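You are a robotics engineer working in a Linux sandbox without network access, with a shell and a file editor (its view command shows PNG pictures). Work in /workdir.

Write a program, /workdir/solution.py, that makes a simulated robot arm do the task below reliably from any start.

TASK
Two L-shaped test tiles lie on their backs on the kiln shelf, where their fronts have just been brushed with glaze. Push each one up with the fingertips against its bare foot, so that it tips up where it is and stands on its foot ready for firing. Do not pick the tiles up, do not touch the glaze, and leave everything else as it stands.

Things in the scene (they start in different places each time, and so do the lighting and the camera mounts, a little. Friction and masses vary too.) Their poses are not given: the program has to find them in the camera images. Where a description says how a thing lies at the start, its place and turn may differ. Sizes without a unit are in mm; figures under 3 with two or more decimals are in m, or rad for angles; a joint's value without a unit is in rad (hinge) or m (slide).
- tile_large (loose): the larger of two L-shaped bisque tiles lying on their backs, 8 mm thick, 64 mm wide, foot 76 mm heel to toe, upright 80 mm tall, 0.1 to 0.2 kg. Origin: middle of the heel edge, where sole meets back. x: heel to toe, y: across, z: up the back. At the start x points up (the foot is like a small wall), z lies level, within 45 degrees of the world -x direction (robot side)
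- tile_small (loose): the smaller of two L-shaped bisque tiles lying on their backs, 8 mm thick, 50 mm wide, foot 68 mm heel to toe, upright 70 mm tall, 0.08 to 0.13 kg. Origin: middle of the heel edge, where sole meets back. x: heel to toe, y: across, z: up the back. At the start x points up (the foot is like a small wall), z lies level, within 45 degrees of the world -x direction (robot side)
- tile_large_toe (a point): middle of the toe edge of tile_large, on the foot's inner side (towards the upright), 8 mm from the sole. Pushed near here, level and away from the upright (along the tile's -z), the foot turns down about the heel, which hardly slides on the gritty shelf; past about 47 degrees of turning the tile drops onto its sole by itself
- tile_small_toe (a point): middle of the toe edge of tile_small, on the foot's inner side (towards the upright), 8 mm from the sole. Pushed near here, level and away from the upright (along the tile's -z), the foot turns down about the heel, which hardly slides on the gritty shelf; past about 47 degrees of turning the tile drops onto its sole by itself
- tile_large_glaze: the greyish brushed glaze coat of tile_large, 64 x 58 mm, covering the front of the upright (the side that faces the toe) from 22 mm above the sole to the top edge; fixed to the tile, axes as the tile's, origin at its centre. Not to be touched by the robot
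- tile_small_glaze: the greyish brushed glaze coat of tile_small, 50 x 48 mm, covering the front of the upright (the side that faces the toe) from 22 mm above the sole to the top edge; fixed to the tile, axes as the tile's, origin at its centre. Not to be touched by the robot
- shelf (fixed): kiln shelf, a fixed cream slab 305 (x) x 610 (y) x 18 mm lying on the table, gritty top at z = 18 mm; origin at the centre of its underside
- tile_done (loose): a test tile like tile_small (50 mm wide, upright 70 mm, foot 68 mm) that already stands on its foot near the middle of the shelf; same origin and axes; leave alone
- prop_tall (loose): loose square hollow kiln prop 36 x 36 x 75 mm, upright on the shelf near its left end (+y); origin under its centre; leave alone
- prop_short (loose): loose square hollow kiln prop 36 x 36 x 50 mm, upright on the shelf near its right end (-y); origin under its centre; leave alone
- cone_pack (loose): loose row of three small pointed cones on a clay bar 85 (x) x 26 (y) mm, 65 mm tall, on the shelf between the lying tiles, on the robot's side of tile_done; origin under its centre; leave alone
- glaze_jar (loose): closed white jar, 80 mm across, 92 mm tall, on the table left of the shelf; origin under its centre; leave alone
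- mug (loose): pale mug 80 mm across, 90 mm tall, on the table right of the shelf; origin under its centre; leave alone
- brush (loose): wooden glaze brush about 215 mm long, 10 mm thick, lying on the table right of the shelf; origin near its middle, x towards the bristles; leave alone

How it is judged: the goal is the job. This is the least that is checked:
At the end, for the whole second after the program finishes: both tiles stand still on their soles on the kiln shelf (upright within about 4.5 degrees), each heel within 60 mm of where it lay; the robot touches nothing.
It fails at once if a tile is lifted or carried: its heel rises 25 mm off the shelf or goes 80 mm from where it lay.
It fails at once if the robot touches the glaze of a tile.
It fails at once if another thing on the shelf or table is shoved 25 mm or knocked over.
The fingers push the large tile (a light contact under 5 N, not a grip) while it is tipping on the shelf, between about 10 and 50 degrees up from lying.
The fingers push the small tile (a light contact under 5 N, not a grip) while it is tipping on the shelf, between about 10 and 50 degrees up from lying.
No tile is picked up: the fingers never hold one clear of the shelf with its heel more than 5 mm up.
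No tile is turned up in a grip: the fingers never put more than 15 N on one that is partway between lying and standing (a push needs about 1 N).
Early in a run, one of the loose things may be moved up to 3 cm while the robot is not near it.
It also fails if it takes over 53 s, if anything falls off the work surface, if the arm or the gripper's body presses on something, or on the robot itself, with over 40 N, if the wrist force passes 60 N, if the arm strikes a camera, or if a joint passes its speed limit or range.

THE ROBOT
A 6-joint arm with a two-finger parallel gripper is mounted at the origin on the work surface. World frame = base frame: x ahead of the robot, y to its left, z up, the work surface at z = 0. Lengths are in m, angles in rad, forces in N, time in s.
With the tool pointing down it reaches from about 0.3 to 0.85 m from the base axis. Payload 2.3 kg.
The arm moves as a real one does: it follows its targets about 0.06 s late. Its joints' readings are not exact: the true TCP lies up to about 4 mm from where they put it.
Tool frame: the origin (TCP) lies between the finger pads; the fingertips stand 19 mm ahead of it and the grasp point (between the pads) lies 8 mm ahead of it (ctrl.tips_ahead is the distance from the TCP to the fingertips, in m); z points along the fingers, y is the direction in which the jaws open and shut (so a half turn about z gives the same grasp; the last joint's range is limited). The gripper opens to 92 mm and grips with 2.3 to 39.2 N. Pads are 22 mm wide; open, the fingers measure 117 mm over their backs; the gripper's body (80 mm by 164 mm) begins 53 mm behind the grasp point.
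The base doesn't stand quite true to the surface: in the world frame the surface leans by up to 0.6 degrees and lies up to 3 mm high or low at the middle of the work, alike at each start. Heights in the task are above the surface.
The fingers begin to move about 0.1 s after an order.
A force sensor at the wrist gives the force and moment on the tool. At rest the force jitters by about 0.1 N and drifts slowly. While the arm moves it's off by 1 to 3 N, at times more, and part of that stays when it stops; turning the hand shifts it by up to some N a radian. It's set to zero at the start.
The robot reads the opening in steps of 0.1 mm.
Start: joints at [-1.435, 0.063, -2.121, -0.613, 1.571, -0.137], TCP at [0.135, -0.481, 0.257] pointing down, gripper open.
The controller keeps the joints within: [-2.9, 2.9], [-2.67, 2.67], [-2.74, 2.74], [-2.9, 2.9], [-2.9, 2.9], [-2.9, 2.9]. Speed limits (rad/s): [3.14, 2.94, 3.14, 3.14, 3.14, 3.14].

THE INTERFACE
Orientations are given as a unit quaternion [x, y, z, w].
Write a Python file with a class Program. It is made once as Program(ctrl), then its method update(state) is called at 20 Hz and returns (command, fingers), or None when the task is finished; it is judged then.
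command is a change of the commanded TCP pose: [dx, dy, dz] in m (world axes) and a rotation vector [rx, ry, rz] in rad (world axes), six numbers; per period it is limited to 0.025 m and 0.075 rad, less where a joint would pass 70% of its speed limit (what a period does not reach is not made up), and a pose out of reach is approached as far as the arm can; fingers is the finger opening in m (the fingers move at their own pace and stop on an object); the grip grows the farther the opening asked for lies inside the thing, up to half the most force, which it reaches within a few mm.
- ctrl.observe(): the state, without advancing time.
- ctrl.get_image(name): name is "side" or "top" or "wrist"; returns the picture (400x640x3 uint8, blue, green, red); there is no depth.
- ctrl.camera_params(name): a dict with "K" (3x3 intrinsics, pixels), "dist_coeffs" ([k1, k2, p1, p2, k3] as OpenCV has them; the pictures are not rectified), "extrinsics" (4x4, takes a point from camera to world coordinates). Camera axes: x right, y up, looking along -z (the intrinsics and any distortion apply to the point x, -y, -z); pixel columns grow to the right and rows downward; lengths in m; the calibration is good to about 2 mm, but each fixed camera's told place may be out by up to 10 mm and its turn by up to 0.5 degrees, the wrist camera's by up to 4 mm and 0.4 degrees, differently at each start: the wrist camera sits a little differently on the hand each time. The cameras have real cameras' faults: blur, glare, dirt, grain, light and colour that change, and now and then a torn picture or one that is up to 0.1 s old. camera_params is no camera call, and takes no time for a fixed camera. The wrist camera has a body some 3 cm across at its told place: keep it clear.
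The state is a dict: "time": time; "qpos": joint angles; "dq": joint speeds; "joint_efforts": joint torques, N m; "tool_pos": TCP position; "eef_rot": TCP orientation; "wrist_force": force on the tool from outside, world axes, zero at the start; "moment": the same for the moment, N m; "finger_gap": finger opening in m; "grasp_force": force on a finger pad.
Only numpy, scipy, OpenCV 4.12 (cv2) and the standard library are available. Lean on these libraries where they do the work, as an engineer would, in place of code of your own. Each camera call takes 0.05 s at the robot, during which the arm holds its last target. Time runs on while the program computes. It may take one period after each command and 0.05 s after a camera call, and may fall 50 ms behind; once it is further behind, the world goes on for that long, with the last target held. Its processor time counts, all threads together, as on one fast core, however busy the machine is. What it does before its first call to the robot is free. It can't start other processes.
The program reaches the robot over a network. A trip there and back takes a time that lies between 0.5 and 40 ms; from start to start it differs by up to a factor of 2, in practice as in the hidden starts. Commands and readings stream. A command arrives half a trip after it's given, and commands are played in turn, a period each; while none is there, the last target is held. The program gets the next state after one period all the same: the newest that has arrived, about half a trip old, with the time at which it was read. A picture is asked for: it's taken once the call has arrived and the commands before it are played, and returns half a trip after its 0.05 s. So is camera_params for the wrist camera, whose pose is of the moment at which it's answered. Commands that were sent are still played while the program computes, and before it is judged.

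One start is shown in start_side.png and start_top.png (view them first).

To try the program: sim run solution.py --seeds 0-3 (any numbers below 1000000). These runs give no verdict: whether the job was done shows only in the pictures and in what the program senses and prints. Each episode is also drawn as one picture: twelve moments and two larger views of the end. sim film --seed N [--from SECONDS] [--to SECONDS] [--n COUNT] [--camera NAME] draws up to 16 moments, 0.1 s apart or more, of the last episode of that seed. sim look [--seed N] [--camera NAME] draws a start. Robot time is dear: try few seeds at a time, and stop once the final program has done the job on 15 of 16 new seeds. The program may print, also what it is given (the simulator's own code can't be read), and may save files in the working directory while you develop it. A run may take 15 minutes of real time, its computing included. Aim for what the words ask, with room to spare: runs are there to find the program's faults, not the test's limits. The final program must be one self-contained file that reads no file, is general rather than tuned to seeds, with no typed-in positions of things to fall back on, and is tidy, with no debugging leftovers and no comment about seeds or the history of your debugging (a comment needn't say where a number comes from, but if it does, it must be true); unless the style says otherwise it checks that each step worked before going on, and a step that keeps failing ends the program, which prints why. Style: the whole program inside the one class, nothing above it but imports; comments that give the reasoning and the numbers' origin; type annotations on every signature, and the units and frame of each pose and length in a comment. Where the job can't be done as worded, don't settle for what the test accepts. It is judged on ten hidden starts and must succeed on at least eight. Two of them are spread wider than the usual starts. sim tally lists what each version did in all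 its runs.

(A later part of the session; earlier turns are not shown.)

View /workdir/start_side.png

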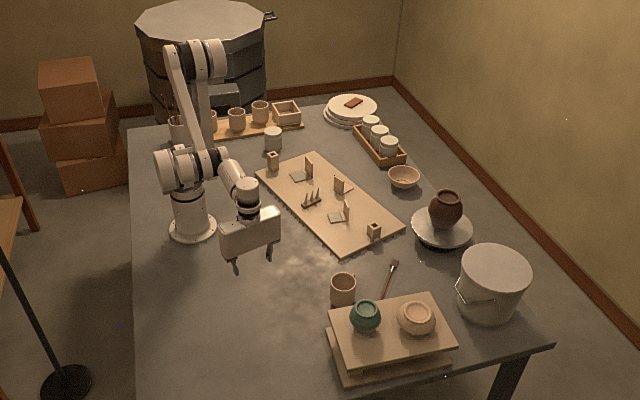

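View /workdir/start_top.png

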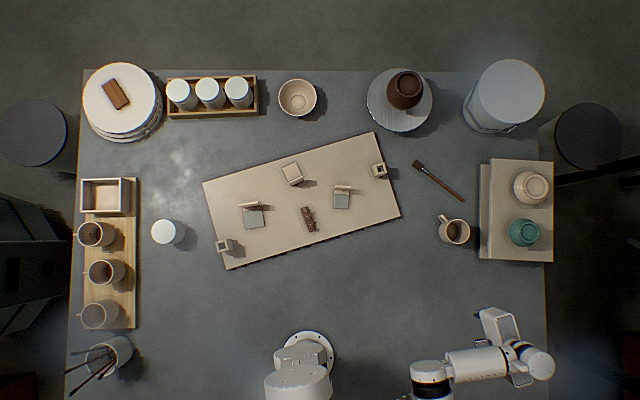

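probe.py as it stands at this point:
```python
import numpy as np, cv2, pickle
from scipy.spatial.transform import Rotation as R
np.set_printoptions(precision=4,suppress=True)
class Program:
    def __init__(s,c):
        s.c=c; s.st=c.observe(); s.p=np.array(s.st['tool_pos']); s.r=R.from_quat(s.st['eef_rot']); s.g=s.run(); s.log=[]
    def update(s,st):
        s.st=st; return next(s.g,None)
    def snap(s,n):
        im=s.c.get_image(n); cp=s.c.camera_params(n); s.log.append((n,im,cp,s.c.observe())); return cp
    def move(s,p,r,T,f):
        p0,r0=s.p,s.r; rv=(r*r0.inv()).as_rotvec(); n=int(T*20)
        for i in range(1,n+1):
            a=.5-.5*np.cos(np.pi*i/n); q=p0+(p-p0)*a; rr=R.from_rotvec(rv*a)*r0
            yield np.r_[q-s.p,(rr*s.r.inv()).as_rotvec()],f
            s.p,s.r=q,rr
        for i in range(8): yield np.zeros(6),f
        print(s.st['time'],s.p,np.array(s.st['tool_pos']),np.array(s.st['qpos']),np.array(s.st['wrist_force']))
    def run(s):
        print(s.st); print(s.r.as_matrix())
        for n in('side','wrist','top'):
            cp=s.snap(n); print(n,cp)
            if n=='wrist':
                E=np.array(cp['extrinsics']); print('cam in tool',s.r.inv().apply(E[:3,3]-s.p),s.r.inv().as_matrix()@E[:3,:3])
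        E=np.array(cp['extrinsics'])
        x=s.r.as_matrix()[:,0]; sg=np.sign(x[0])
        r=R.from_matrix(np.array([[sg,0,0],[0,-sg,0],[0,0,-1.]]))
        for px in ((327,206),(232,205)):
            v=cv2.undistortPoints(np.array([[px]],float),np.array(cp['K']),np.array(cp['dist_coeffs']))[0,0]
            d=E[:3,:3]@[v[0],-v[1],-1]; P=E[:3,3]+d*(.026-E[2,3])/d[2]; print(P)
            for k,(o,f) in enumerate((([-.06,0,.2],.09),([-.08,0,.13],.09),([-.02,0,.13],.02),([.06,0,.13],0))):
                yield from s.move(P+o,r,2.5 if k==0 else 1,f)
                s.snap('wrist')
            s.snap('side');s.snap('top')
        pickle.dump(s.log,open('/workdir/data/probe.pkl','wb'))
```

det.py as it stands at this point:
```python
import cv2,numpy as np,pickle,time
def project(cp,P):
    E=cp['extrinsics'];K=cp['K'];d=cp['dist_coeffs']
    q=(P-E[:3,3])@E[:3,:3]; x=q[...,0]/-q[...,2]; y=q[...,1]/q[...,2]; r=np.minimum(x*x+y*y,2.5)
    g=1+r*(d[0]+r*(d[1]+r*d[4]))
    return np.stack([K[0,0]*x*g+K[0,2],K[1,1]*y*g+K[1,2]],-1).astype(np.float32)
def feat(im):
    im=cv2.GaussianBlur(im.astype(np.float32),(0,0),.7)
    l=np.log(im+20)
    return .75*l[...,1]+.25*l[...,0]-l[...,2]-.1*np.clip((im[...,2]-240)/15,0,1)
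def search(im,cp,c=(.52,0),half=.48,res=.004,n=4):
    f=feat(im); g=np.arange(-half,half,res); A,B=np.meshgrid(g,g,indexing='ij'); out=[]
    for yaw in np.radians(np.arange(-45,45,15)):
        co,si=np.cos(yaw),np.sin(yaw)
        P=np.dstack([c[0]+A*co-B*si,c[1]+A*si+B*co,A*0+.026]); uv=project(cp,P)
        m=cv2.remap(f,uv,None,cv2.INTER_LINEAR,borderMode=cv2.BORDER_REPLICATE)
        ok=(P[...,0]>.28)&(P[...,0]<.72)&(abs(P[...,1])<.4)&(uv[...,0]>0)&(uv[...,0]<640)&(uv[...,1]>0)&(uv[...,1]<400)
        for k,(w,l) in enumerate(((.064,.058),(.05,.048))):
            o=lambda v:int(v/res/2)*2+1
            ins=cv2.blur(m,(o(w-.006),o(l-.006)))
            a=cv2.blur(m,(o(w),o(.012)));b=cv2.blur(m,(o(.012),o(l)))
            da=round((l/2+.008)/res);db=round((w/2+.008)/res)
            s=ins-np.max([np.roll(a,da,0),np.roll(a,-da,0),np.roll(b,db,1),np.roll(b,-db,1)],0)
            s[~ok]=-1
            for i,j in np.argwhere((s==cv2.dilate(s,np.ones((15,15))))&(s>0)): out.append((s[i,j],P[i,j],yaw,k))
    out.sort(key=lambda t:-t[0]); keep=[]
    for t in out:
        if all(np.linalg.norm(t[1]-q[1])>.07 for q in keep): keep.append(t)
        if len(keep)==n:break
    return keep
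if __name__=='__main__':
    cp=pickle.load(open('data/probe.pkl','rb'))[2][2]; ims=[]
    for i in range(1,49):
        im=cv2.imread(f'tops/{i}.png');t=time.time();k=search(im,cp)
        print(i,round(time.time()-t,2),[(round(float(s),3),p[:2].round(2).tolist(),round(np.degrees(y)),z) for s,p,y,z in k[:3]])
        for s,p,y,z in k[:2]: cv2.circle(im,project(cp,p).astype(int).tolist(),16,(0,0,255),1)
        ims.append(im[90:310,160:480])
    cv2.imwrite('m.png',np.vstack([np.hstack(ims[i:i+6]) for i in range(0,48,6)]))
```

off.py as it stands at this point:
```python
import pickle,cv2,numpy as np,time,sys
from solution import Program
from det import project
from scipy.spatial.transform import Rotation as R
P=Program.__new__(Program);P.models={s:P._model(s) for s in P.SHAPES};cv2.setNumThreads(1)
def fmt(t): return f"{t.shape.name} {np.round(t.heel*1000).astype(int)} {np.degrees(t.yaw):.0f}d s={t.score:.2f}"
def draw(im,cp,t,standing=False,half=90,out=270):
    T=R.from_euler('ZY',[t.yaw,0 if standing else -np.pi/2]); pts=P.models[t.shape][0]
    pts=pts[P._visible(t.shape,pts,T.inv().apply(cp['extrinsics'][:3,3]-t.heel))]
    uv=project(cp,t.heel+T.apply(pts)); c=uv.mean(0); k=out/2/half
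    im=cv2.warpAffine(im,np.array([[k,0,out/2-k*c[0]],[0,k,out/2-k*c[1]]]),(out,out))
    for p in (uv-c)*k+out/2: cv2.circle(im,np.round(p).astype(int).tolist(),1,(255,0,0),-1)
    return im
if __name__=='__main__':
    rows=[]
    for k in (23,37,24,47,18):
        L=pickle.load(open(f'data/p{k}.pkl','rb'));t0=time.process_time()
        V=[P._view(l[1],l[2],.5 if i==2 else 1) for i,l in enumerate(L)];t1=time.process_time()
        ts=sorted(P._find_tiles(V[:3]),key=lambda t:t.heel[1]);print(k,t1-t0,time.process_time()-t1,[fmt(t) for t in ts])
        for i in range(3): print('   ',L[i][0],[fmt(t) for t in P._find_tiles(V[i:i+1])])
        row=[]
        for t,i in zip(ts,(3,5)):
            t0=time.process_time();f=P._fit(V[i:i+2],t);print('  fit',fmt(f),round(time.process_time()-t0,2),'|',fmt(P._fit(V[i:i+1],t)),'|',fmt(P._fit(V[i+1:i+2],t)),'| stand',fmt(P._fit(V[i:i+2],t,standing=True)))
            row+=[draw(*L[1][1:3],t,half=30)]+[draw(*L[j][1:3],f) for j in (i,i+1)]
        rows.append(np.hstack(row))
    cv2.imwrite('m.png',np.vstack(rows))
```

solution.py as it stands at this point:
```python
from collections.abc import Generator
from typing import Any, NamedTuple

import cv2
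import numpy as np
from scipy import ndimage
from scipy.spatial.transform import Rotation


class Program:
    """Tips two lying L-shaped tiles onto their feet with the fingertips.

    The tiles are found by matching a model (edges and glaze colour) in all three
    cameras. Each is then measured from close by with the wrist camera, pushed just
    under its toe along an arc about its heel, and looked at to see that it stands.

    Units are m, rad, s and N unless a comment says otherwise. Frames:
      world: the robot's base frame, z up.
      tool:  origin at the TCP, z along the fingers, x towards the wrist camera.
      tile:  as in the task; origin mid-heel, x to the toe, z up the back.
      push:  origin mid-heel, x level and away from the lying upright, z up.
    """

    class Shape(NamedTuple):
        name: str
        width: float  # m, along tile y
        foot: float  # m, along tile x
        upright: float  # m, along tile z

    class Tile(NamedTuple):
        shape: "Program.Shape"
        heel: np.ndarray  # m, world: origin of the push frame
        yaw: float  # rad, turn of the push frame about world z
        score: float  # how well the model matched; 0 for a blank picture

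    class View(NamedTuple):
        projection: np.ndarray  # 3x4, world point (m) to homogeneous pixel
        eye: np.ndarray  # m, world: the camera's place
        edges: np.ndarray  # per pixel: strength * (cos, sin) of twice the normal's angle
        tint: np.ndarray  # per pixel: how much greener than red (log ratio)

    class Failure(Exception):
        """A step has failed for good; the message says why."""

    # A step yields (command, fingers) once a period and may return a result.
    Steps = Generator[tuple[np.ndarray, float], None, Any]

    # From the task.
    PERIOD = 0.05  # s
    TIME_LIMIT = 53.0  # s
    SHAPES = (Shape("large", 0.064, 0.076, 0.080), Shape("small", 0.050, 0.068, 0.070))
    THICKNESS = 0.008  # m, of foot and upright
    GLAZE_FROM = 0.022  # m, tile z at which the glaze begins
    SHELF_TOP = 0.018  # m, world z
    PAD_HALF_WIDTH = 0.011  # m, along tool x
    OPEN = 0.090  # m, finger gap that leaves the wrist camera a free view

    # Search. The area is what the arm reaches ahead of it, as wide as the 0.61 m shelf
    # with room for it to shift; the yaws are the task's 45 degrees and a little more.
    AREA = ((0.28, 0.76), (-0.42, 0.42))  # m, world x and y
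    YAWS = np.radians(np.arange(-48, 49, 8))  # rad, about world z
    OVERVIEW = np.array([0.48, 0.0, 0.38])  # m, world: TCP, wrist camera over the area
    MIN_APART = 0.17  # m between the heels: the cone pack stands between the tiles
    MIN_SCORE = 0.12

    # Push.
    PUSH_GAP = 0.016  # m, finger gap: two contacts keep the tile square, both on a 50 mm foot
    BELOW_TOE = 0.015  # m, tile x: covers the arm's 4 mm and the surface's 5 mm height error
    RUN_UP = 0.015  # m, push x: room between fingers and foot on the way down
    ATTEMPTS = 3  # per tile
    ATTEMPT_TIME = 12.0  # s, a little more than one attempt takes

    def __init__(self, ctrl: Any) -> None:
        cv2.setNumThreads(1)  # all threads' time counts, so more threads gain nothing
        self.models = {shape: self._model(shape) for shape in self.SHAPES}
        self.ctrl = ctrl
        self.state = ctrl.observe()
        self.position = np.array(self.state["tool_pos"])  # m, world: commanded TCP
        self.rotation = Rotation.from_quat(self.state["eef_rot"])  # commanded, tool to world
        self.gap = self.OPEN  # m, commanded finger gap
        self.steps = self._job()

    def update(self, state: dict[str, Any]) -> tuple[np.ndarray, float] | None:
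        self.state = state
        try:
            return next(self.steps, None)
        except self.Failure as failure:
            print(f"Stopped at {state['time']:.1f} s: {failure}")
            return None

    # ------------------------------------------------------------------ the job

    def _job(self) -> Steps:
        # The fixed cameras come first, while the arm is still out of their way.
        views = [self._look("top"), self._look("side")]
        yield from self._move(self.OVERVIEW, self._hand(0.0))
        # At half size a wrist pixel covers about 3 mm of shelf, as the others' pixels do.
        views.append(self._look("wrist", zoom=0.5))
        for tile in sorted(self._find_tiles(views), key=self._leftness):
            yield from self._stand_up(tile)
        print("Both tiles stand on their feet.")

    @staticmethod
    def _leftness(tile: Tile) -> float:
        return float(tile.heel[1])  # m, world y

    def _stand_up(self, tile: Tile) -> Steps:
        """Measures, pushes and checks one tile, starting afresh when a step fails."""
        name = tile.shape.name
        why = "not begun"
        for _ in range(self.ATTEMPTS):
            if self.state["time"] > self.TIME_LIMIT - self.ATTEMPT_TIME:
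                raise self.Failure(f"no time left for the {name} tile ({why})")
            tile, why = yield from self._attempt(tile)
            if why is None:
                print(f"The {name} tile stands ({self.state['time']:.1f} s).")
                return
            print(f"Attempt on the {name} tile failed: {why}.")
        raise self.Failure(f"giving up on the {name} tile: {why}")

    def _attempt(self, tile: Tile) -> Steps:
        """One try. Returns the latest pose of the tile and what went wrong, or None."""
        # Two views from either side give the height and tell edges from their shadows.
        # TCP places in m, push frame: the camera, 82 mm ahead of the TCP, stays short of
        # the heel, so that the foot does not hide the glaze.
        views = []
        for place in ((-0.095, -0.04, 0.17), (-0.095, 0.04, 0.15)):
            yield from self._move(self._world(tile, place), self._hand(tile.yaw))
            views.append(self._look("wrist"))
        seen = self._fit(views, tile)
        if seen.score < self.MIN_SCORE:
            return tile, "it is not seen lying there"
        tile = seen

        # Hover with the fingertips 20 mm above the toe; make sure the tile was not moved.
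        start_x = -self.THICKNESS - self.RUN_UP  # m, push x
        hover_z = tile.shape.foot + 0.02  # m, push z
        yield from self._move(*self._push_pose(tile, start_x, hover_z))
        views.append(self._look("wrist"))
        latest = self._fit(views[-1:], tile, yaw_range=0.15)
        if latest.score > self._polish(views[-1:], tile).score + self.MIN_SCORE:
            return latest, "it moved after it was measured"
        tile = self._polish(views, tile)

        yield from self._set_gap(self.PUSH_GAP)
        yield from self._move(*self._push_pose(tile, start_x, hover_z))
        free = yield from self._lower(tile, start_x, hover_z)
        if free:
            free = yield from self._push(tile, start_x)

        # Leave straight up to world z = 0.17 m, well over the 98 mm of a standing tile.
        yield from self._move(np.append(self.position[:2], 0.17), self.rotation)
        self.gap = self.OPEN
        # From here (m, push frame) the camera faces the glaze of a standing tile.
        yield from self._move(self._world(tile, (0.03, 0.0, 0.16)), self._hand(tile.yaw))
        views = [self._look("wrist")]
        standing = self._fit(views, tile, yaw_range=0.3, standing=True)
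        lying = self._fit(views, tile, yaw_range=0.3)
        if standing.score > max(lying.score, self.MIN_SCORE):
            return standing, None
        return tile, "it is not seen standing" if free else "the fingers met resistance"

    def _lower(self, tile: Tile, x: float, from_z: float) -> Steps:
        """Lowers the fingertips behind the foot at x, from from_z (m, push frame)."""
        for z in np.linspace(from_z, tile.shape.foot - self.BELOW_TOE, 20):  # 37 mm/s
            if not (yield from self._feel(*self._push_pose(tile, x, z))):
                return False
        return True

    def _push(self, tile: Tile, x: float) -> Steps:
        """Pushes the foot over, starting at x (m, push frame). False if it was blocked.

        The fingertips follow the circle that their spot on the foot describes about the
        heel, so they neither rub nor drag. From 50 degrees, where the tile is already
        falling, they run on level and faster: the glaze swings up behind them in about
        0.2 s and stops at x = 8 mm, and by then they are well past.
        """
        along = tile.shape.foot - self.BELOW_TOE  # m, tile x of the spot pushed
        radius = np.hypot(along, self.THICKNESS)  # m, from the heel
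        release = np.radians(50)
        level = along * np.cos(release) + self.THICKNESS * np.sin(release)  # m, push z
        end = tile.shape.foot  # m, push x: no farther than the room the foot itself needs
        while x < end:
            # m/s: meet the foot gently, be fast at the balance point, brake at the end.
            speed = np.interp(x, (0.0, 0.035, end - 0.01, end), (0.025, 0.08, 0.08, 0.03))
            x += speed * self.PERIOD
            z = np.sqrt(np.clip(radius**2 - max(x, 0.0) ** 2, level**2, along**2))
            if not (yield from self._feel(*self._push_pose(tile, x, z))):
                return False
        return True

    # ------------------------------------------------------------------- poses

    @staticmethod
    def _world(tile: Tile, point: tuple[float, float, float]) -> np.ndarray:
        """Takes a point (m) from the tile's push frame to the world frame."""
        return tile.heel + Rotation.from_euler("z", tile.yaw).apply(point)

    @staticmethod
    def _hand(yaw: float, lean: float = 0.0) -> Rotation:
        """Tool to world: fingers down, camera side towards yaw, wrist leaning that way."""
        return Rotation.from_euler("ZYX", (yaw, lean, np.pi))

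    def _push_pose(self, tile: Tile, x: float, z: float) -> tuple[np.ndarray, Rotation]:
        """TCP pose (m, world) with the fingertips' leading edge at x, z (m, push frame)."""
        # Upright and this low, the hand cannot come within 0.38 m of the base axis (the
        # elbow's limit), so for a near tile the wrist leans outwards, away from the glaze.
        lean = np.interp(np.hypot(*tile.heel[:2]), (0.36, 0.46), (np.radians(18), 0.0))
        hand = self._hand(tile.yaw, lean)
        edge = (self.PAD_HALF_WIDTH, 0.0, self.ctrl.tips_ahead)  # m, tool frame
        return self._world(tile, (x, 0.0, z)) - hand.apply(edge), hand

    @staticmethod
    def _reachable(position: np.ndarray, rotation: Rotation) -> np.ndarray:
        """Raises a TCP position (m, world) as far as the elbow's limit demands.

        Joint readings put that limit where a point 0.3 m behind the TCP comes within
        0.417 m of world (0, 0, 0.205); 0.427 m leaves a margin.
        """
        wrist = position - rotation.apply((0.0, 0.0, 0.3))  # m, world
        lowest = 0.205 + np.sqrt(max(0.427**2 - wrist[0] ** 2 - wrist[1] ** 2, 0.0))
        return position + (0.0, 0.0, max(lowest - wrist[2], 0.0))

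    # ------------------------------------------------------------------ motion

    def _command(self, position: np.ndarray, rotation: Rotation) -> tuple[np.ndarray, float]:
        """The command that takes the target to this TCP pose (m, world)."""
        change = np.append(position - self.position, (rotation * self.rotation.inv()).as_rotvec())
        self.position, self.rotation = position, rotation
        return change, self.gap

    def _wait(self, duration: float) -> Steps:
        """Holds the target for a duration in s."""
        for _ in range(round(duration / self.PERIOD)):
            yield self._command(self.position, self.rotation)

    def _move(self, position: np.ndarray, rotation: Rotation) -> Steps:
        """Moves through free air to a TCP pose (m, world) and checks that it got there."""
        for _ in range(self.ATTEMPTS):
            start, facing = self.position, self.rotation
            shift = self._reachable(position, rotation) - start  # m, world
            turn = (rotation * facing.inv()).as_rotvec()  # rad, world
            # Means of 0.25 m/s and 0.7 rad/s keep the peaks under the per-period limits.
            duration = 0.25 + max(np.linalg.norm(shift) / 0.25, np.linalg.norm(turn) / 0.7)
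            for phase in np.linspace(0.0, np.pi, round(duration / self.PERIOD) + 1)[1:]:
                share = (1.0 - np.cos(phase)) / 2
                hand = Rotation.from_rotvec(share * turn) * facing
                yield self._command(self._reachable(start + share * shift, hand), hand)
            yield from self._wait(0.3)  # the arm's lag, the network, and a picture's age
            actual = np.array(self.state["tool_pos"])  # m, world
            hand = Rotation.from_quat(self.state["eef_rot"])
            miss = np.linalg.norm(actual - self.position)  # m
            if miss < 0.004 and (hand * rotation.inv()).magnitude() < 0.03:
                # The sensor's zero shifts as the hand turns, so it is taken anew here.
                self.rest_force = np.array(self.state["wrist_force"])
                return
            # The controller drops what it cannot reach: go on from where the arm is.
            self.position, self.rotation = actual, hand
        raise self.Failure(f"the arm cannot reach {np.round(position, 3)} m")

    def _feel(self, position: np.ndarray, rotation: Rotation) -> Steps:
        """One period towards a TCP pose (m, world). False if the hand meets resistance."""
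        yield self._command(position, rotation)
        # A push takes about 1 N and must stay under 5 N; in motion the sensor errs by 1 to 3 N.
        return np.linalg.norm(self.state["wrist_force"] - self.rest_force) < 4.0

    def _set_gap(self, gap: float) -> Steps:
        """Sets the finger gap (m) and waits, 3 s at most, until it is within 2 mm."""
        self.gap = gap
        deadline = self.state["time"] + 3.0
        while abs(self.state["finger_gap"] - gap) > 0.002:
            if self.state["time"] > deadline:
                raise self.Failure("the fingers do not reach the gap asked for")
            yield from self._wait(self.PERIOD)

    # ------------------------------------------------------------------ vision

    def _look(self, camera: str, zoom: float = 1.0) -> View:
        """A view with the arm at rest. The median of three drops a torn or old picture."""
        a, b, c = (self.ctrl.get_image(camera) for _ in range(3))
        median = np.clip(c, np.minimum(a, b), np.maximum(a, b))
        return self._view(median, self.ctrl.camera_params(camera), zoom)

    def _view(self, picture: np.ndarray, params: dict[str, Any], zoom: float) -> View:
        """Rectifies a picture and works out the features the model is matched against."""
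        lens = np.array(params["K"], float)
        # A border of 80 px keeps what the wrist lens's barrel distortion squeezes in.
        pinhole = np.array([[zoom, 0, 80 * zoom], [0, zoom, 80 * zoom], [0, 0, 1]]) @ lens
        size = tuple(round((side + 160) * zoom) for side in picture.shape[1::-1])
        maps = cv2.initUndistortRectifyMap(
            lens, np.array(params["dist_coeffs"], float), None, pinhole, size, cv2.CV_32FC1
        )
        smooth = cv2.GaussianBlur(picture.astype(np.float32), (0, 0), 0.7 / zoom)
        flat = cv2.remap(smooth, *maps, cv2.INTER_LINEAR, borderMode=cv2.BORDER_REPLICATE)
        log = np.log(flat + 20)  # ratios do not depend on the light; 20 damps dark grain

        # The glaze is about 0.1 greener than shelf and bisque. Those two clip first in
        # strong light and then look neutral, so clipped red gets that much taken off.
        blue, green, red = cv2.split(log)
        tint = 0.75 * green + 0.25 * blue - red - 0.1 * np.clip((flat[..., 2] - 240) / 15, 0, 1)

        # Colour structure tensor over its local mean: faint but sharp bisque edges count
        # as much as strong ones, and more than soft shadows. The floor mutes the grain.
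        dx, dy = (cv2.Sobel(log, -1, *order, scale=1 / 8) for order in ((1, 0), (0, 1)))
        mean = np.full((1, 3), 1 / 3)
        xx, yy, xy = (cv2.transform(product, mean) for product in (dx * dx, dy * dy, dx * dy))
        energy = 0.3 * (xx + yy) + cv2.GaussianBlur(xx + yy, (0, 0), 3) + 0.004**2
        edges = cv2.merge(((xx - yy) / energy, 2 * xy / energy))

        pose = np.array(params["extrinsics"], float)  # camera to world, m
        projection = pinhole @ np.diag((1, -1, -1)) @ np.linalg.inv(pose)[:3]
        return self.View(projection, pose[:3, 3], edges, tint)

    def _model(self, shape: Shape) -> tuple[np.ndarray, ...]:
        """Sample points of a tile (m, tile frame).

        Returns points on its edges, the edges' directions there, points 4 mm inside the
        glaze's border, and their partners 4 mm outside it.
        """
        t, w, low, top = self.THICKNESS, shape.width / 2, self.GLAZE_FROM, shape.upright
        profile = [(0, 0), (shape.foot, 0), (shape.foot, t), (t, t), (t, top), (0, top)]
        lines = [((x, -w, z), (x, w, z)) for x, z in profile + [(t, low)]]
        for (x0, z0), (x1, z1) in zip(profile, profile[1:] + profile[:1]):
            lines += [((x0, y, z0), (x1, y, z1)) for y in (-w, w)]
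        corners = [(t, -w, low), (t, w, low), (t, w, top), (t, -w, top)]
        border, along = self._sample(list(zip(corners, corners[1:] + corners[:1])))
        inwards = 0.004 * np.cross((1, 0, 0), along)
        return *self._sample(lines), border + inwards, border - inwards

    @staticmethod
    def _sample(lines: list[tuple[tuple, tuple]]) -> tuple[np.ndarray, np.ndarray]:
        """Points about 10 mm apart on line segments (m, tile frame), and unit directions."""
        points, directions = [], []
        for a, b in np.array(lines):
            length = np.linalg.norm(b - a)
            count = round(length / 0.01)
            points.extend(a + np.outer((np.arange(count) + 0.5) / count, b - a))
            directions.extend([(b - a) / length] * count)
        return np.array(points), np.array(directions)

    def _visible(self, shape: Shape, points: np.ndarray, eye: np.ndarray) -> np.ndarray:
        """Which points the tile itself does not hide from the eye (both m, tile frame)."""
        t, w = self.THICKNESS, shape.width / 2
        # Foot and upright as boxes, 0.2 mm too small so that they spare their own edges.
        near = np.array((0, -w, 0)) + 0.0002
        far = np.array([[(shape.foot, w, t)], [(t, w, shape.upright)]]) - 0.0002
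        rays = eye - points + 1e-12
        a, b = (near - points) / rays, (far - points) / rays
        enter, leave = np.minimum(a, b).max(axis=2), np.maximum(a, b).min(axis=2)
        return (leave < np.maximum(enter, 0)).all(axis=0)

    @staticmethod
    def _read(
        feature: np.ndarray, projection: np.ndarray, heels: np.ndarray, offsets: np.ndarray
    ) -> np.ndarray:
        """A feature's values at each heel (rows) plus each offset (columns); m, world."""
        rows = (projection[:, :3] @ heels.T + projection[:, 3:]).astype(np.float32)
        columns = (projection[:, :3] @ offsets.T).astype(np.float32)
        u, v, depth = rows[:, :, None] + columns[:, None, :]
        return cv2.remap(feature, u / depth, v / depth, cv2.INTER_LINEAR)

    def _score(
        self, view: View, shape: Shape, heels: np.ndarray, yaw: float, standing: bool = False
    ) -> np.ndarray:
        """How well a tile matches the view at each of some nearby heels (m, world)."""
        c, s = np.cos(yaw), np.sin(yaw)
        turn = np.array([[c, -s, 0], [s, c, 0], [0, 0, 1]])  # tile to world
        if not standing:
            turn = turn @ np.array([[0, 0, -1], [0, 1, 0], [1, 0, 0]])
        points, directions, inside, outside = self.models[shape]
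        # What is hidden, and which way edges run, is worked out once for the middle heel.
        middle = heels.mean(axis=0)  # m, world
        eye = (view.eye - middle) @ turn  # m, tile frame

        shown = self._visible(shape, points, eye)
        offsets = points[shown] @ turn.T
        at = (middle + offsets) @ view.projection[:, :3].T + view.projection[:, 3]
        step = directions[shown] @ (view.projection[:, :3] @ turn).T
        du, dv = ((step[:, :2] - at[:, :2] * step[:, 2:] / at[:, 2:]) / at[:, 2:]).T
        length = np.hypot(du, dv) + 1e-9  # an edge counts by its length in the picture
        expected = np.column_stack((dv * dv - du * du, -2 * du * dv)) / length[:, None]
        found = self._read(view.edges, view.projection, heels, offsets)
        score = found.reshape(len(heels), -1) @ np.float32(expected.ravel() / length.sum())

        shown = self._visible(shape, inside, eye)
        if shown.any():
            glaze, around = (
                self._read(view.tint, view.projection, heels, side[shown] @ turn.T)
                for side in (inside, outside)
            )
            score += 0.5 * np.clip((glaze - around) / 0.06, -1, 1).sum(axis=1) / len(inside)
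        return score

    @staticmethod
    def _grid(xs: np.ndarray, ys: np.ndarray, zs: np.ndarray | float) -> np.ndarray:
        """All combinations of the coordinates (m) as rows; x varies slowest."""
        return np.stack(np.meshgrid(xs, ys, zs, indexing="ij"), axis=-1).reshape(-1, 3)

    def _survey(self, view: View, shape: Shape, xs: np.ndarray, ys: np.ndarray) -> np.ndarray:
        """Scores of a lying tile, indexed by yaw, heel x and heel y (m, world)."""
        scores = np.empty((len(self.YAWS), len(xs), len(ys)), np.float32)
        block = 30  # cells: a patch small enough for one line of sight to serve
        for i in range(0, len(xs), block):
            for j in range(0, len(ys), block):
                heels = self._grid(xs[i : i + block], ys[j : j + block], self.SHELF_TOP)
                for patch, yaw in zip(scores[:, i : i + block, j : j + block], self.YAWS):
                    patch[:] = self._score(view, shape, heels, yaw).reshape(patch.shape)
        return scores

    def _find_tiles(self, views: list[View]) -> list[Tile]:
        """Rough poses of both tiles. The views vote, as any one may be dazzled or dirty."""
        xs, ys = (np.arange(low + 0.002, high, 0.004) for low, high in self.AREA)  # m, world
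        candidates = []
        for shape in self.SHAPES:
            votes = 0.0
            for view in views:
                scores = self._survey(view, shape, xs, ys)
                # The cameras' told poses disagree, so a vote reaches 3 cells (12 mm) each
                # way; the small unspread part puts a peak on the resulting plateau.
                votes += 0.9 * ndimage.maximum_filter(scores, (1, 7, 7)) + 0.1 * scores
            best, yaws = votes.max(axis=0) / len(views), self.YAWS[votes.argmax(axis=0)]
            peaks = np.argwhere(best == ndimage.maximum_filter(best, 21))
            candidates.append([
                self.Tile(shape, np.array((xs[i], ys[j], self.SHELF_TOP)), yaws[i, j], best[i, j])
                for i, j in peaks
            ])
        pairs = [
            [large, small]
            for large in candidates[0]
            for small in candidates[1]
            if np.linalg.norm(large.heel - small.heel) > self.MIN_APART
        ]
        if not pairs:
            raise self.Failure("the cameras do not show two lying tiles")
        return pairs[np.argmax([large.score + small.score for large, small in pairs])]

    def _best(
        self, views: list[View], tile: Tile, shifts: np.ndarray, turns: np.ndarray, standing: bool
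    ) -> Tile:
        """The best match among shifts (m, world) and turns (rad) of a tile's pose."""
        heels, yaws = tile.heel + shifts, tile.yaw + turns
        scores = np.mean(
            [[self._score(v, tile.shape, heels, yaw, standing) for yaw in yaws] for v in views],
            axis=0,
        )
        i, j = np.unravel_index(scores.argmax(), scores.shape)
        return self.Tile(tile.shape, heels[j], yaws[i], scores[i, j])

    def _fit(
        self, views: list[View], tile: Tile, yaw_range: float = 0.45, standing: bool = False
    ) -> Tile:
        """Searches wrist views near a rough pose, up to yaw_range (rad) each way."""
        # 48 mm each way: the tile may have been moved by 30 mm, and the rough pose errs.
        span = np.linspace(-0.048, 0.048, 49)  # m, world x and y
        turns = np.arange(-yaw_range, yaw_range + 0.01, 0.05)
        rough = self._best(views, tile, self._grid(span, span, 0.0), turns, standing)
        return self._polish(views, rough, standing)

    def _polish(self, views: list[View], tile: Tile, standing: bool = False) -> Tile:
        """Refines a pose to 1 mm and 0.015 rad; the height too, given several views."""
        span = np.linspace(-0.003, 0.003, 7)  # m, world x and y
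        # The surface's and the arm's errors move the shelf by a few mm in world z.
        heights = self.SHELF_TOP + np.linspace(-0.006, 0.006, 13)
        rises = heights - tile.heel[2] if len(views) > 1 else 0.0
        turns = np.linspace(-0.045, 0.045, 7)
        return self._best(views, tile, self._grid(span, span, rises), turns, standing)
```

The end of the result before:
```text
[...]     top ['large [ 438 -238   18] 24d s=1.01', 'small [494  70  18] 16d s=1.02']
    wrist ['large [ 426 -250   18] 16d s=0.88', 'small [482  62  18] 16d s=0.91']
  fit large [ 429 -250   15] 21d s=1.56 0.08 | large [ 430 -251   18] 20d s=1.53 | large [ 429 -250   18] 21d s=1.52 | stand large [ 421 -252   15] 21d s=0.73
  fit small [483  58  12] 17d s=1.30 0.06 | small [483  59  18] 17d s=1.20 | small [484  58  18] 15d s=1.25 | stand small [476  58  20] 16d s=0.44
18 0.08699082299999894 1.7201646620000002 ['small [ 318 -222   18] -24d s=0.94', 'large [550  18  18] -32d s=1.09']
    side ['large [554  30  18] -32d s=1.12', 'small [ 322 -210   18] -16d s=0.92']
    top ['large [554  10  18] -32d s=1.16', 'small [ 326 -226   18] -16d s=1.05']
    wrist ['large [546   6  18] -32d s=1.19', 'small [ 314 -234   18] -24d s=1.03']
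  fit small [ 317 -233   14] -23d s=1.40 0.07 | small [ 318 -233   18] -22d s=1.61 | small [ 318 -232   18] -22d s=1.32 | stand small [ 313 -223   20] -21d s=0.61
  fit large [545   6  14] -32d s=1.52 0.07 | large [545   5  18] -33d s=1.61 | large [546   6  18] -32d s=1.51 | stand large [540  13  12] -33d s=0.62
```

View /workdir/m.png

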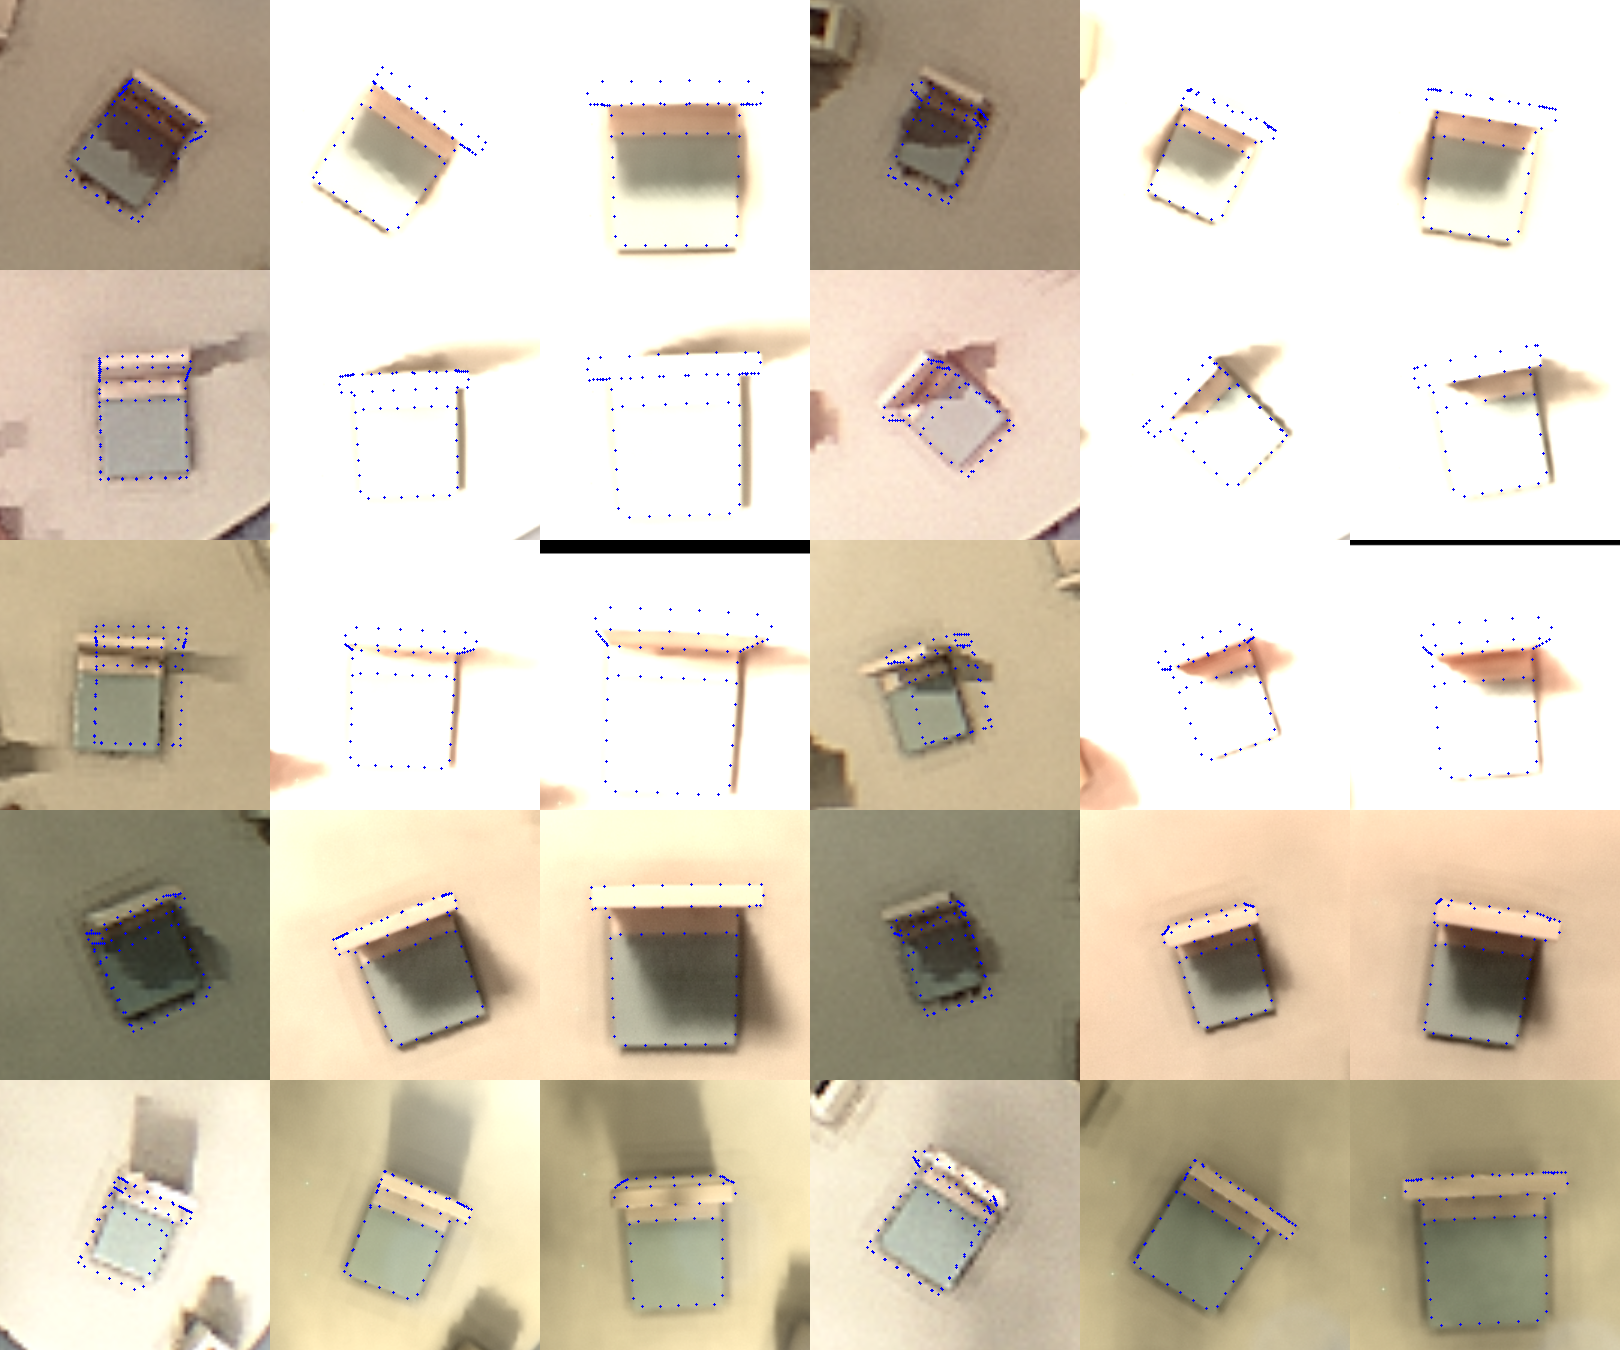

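```bash
cd /workdir; export OMP_NUM_THREADS=1 OPENBLAS_NUM_THREADS=1; cat > t48.py <<'E'
from off import *
cp=pickle.load(open('data/probe.pkl','rb'))[2][2]; ims=[]
for i in range(1,49):
    im=cv2.imread(f'tops/{i}.png'); ts=P._find_tiles([P._view(im,cp,1)])
    for t in ts: ims.append(cv2.putText(draw(im,cp,t,half=26,out=150),f'{i} {t.score:.2f} r{np.hypot(*t.heel[:2]):.2f}',(2,12),0,.45,(0,0,255),1))
cv2.imwrite('m.png',np.vstack([np.hstack(ims[i:i+12]) for i in range(0,96,12)]))
E
python3 t48.py
python3 - <<'E'
s=open('solution.py').read()
s=s.replace("    MIN_SCORE = 0.12\n","    MIN_SCORE = 0.3  # a tile scores over 1 in good light and about 0.5 in a dazzled picture\n")
open('solution.py','w').write(s)
E
cat > wrap.txt <<'E'

import pickle
Base=Program
def fmt(t): return f"{t.shape.name} {np.round(t.heel*1000).astype(int)} {np.degrees(t.yaw):.0f}d s={t.score:.2f}"
class Program(Base):
    def __init__(s,c):
        s.log=[];s.F=[];s.fits=[];s.tag=None;super().__init__(c)
    def _view(s,p,cp,z):
        s.log.append((p,cp,z)); return super()._view(p,cp,z)
    def _find_tiles(s,v):
        r=super()._find_tiles(v);s.tag='%d_%d'%tuple(r[0].heel[:2]*1000);print('tag',s.tag,[fmt(t) for t in r]);return r
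    def _polish(s,v,t,standing=False):
        r=super()._polish(v,t,standing);s.fits.append((len(s.log)-1,len(v),standing,tuple(r.shape),r.heel,r.yaw,r.score));print(f" {s.state['time']:.1f} n={len(v)} st={int(standing)}",fmt(r));return r
    def _feel(s,p,r):
        ok=yield from super()._feel(p,r)
        s.F.append(np.r_[s.state['time'],s.state['wrist_force']-s.rest_force,s.state['tool_pos'],p,s.state['qpos']]);return ok
    def _push(s,t,x):
        n=len(s.F);ok=yield from super()._push(t,x);F=np.array(s.F[n:])
        print(f' push {F[0,0]:.1f}-{F[-1,0]:.1f} ok={ok} maxF={np.linalg.norm(F[:,1:4],axis=1).max():.2f} q3min={F[:,12].min():.2f}');return ok
    def update(s,st):
        r=super().update(st)
        if r is None: pickle.dump((s.log,s.F,s.fits),open(f'/workdir/data/r{s.tag}.pkl','wb'))
        return r
E
cat solution.py wrap.txt > dbg.py; sim run dbg.py --seeds 18
```

View /workdir/m.png

```text
seed 18: ran (29.14 s, 2.05 s of it while the program computed)
  peaks (forces smoothed over 0.04 s; joint_speed as a share of its limit): {'wrist_N': 1.08, 'joint_speed': 0.59}
  printed:
    tag 550_18 ['large [550  18  18] -32d s=1.09', 'small [ 318 -210   18] -16d s=0.75']
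     8.6 n=2 st=0 small [ 318 -232   16] -22d s=1.30
     10.0 n=1 st=0 small [ 315 -231   16] -21d s=1.11
     10.0 n=1 st=0 small [ 315 -231   16] -22d s=1.10
     10.0 n=3 st=0 small [ 318 -232   21] -20d s=1.14
     push 12.8-14.8 ok=True maxF=1.13 q3min=-2.57
     16.6 n=1 st=1 small [ 319 -232   21] -20d s=1.28
     16.6 n=1 st=0 small [ 363 -239   21] -8d s=0.70
    The small tile stands (16.6 s).
     19.8 n=2 st=0 large [545   6  17] -33d s=1.43
     21.1 n=1 st=0 large [545   7  17] -32d s=1.22
     21.1 n=1 st=0 large [545   7  17] -32d s=1.22
     21.1 n=3 st=0 large [545   6  17] -33d s=1.36
     push 23.7-25.9 ok=True maxF=1.13 q3min=-2.24
     27.5 n=1 st=1 large [547   6  17] -33d s=1.30
     27.5 n=1 st=0 large [552   3  17] -33d s=0.63
    The large tile stands (27.5 s).
    Both tiles stand on their feet.
seed 18 drawn, picture: /workdir/pics/film_7_18.png
1 run
```

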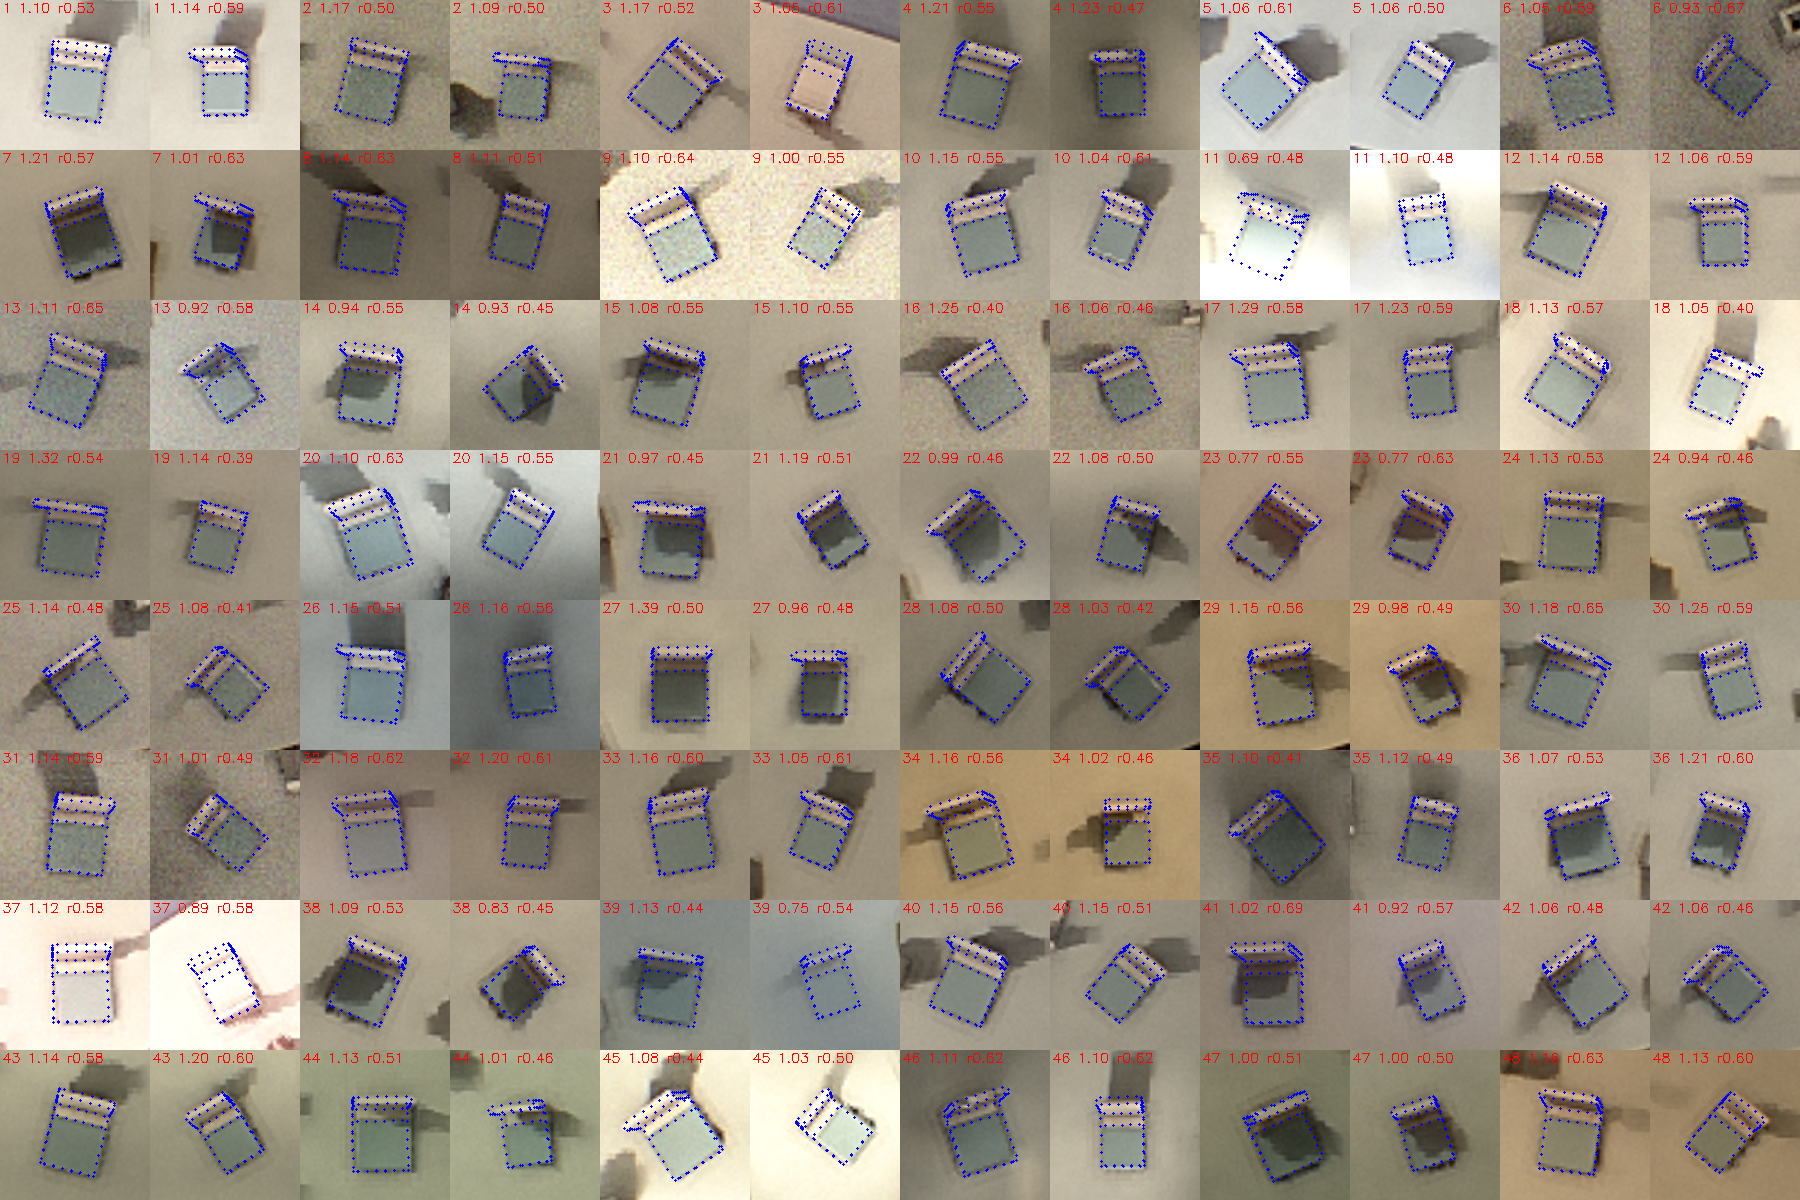

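```bash
cd /workdir; a=$(sim film --seed 18 --from 13.5 --to 15.0 --n 16 --camera wrist | sed 's/.*picture: //'); cp $a m.png; a=$(sim film --seed 18 --from 14.1 --to 14.9 --n 4 --camera side | sed 's/.*picture: //'); cp $a m2.png; python3 -c "
import pickle,numpy as np
np.set_printoptions(precision=2,suppress=True,linewidth=150)
F=np.array(pickle.load(open('data/r550_18.pkl','rb'))[1]); F[:,4:10]*=1000; print(F[:62:2,:10])"
```

View /workdir/m.png

View /workdir/m2.png

```text
[[  11.75    0.03    0.07   -0.37  290.1  -222.02  130.54  289.97 -221.79  129.87]
 [  11.85   -0.22    0.08   -0.29  290.26 -222.18  130.11  289.97 -221.79  126.18]
 [  11.95    0.03   -0.41   -0.35  291.04 -222.96  127.26  289.97 -221.79  122.5 ]
 [  12.05    0.42   -0.11    0.04  289.96 -221.88  121.6   289.97 -221.79  118.81]
 [  12.15    0.02   -0.14   -0.26  289.62 -221.53  117.37  289.97 -221.79  115.13]
 [  12.25    0.17   -0.55   -0.38  289.9  -221.82  114.2   289.97 -221.79  111.44]
 [  12.35    0.1    -0.23   -0.33  290.06 -221.98  110.86  289.97 -221.79  107.76]
 [  12.45   -0.1     0.17   -0.1   290.04 -221.95  107.2   289.97 -221.79  104.08]
 [  12.55    0.15   -0.32   -0.79  290.01 -221.93  103.48  289.97 -221.79  100.39]
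 [  12.65   -0.18   -0.09   -0.22  290.   -221.92   99.79  289.97 -221.79   96.71]
 [  12.75    0.11   -0.21   -0.26  290.01 -221.93   96.12  291.15 -222.22   94.87]
 [  12.85    0.1    -0.4    -0.68  290.06 -221.37   93.36  293.5  -223.08   94.87]
 [  12.95    0.09    0.03    0.02  293.35 -223.14   94.83  295.84 -223.93   94.87]
 [  13.05    0.18   -0.36    0.26  296.91 -224.96   96.23  298.19 -224.79   94.87]
 [  13.15    0.07   -0.13   -0.5   299.14 -225.59   95.98  300.54 -225.64   94.87]
 [  13.25    0.14   -0.12   -0.04  301.17 -226.07   95.44  302.89 -226.5    94.87]
 [  13.35   -0.38   -0.14   -0.13  303.48 -226.89   95.3   305.24 -227.35   94.87]
 [  13.45   -0.25    0.11    0.44  305.88 -227.81   95.33  307.59 -228.21   94.87]
 [  13.55   -0.19   -0.29    0.23  308.27 -228.68   95.37  309.94 -229.06   94.87]
 [  13.65   -0.23   -0.3     0.16  310.6  -229.51   95.35  312.29 -229.92   94.87]
 [  13.75   -0.41   -0.19    0.05  312.94 -230.34   95.31  314.84 -230.85   94.87]
 [  13.85   -0.47   -0.19   -0.49  315.53 -231.22   95.25  317.82 -231.93   94.87]
 [  13.95   -0.32    0.03   -0.45  318.6  -232.33   95.22  321.28 -233.19   94.46]
 [  14.05   -0.27   -0.4    -0.21  322.41 -233.79   94.95  325.3  -234.66   93.44]
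 [  14.15   -0.24   -0.53    0.06  326.64 -235.37   93.77  329.98 -236.36   91.76]
 [  14.25    0.04   -0.3     0.04  331.4  -237.04   91.69  335.43 -238.35   89.08]
 [  14.35   -0.57    0.11    0.34  336.74 -238.82   88.39  341.77 -240.66   84.77]
 [  14.45   -0.01   -0.28    0.03  343.55 -241.4    83.92  349.07 -243.32   82.06]
 [  14.55    0.02   -0.28   -0.27  350.2  -243.43   80.03  356.59 -246.05   82.06]
 [  14.65   -0.36    0.28   -0.29  358.59 -246.89   81.66  364.11 -248.79   82.06]
 [  14.75   -0.12   -0.58   -0.96  366.93 -250.31   83.58  371.18 -251.37   82.06]]
```

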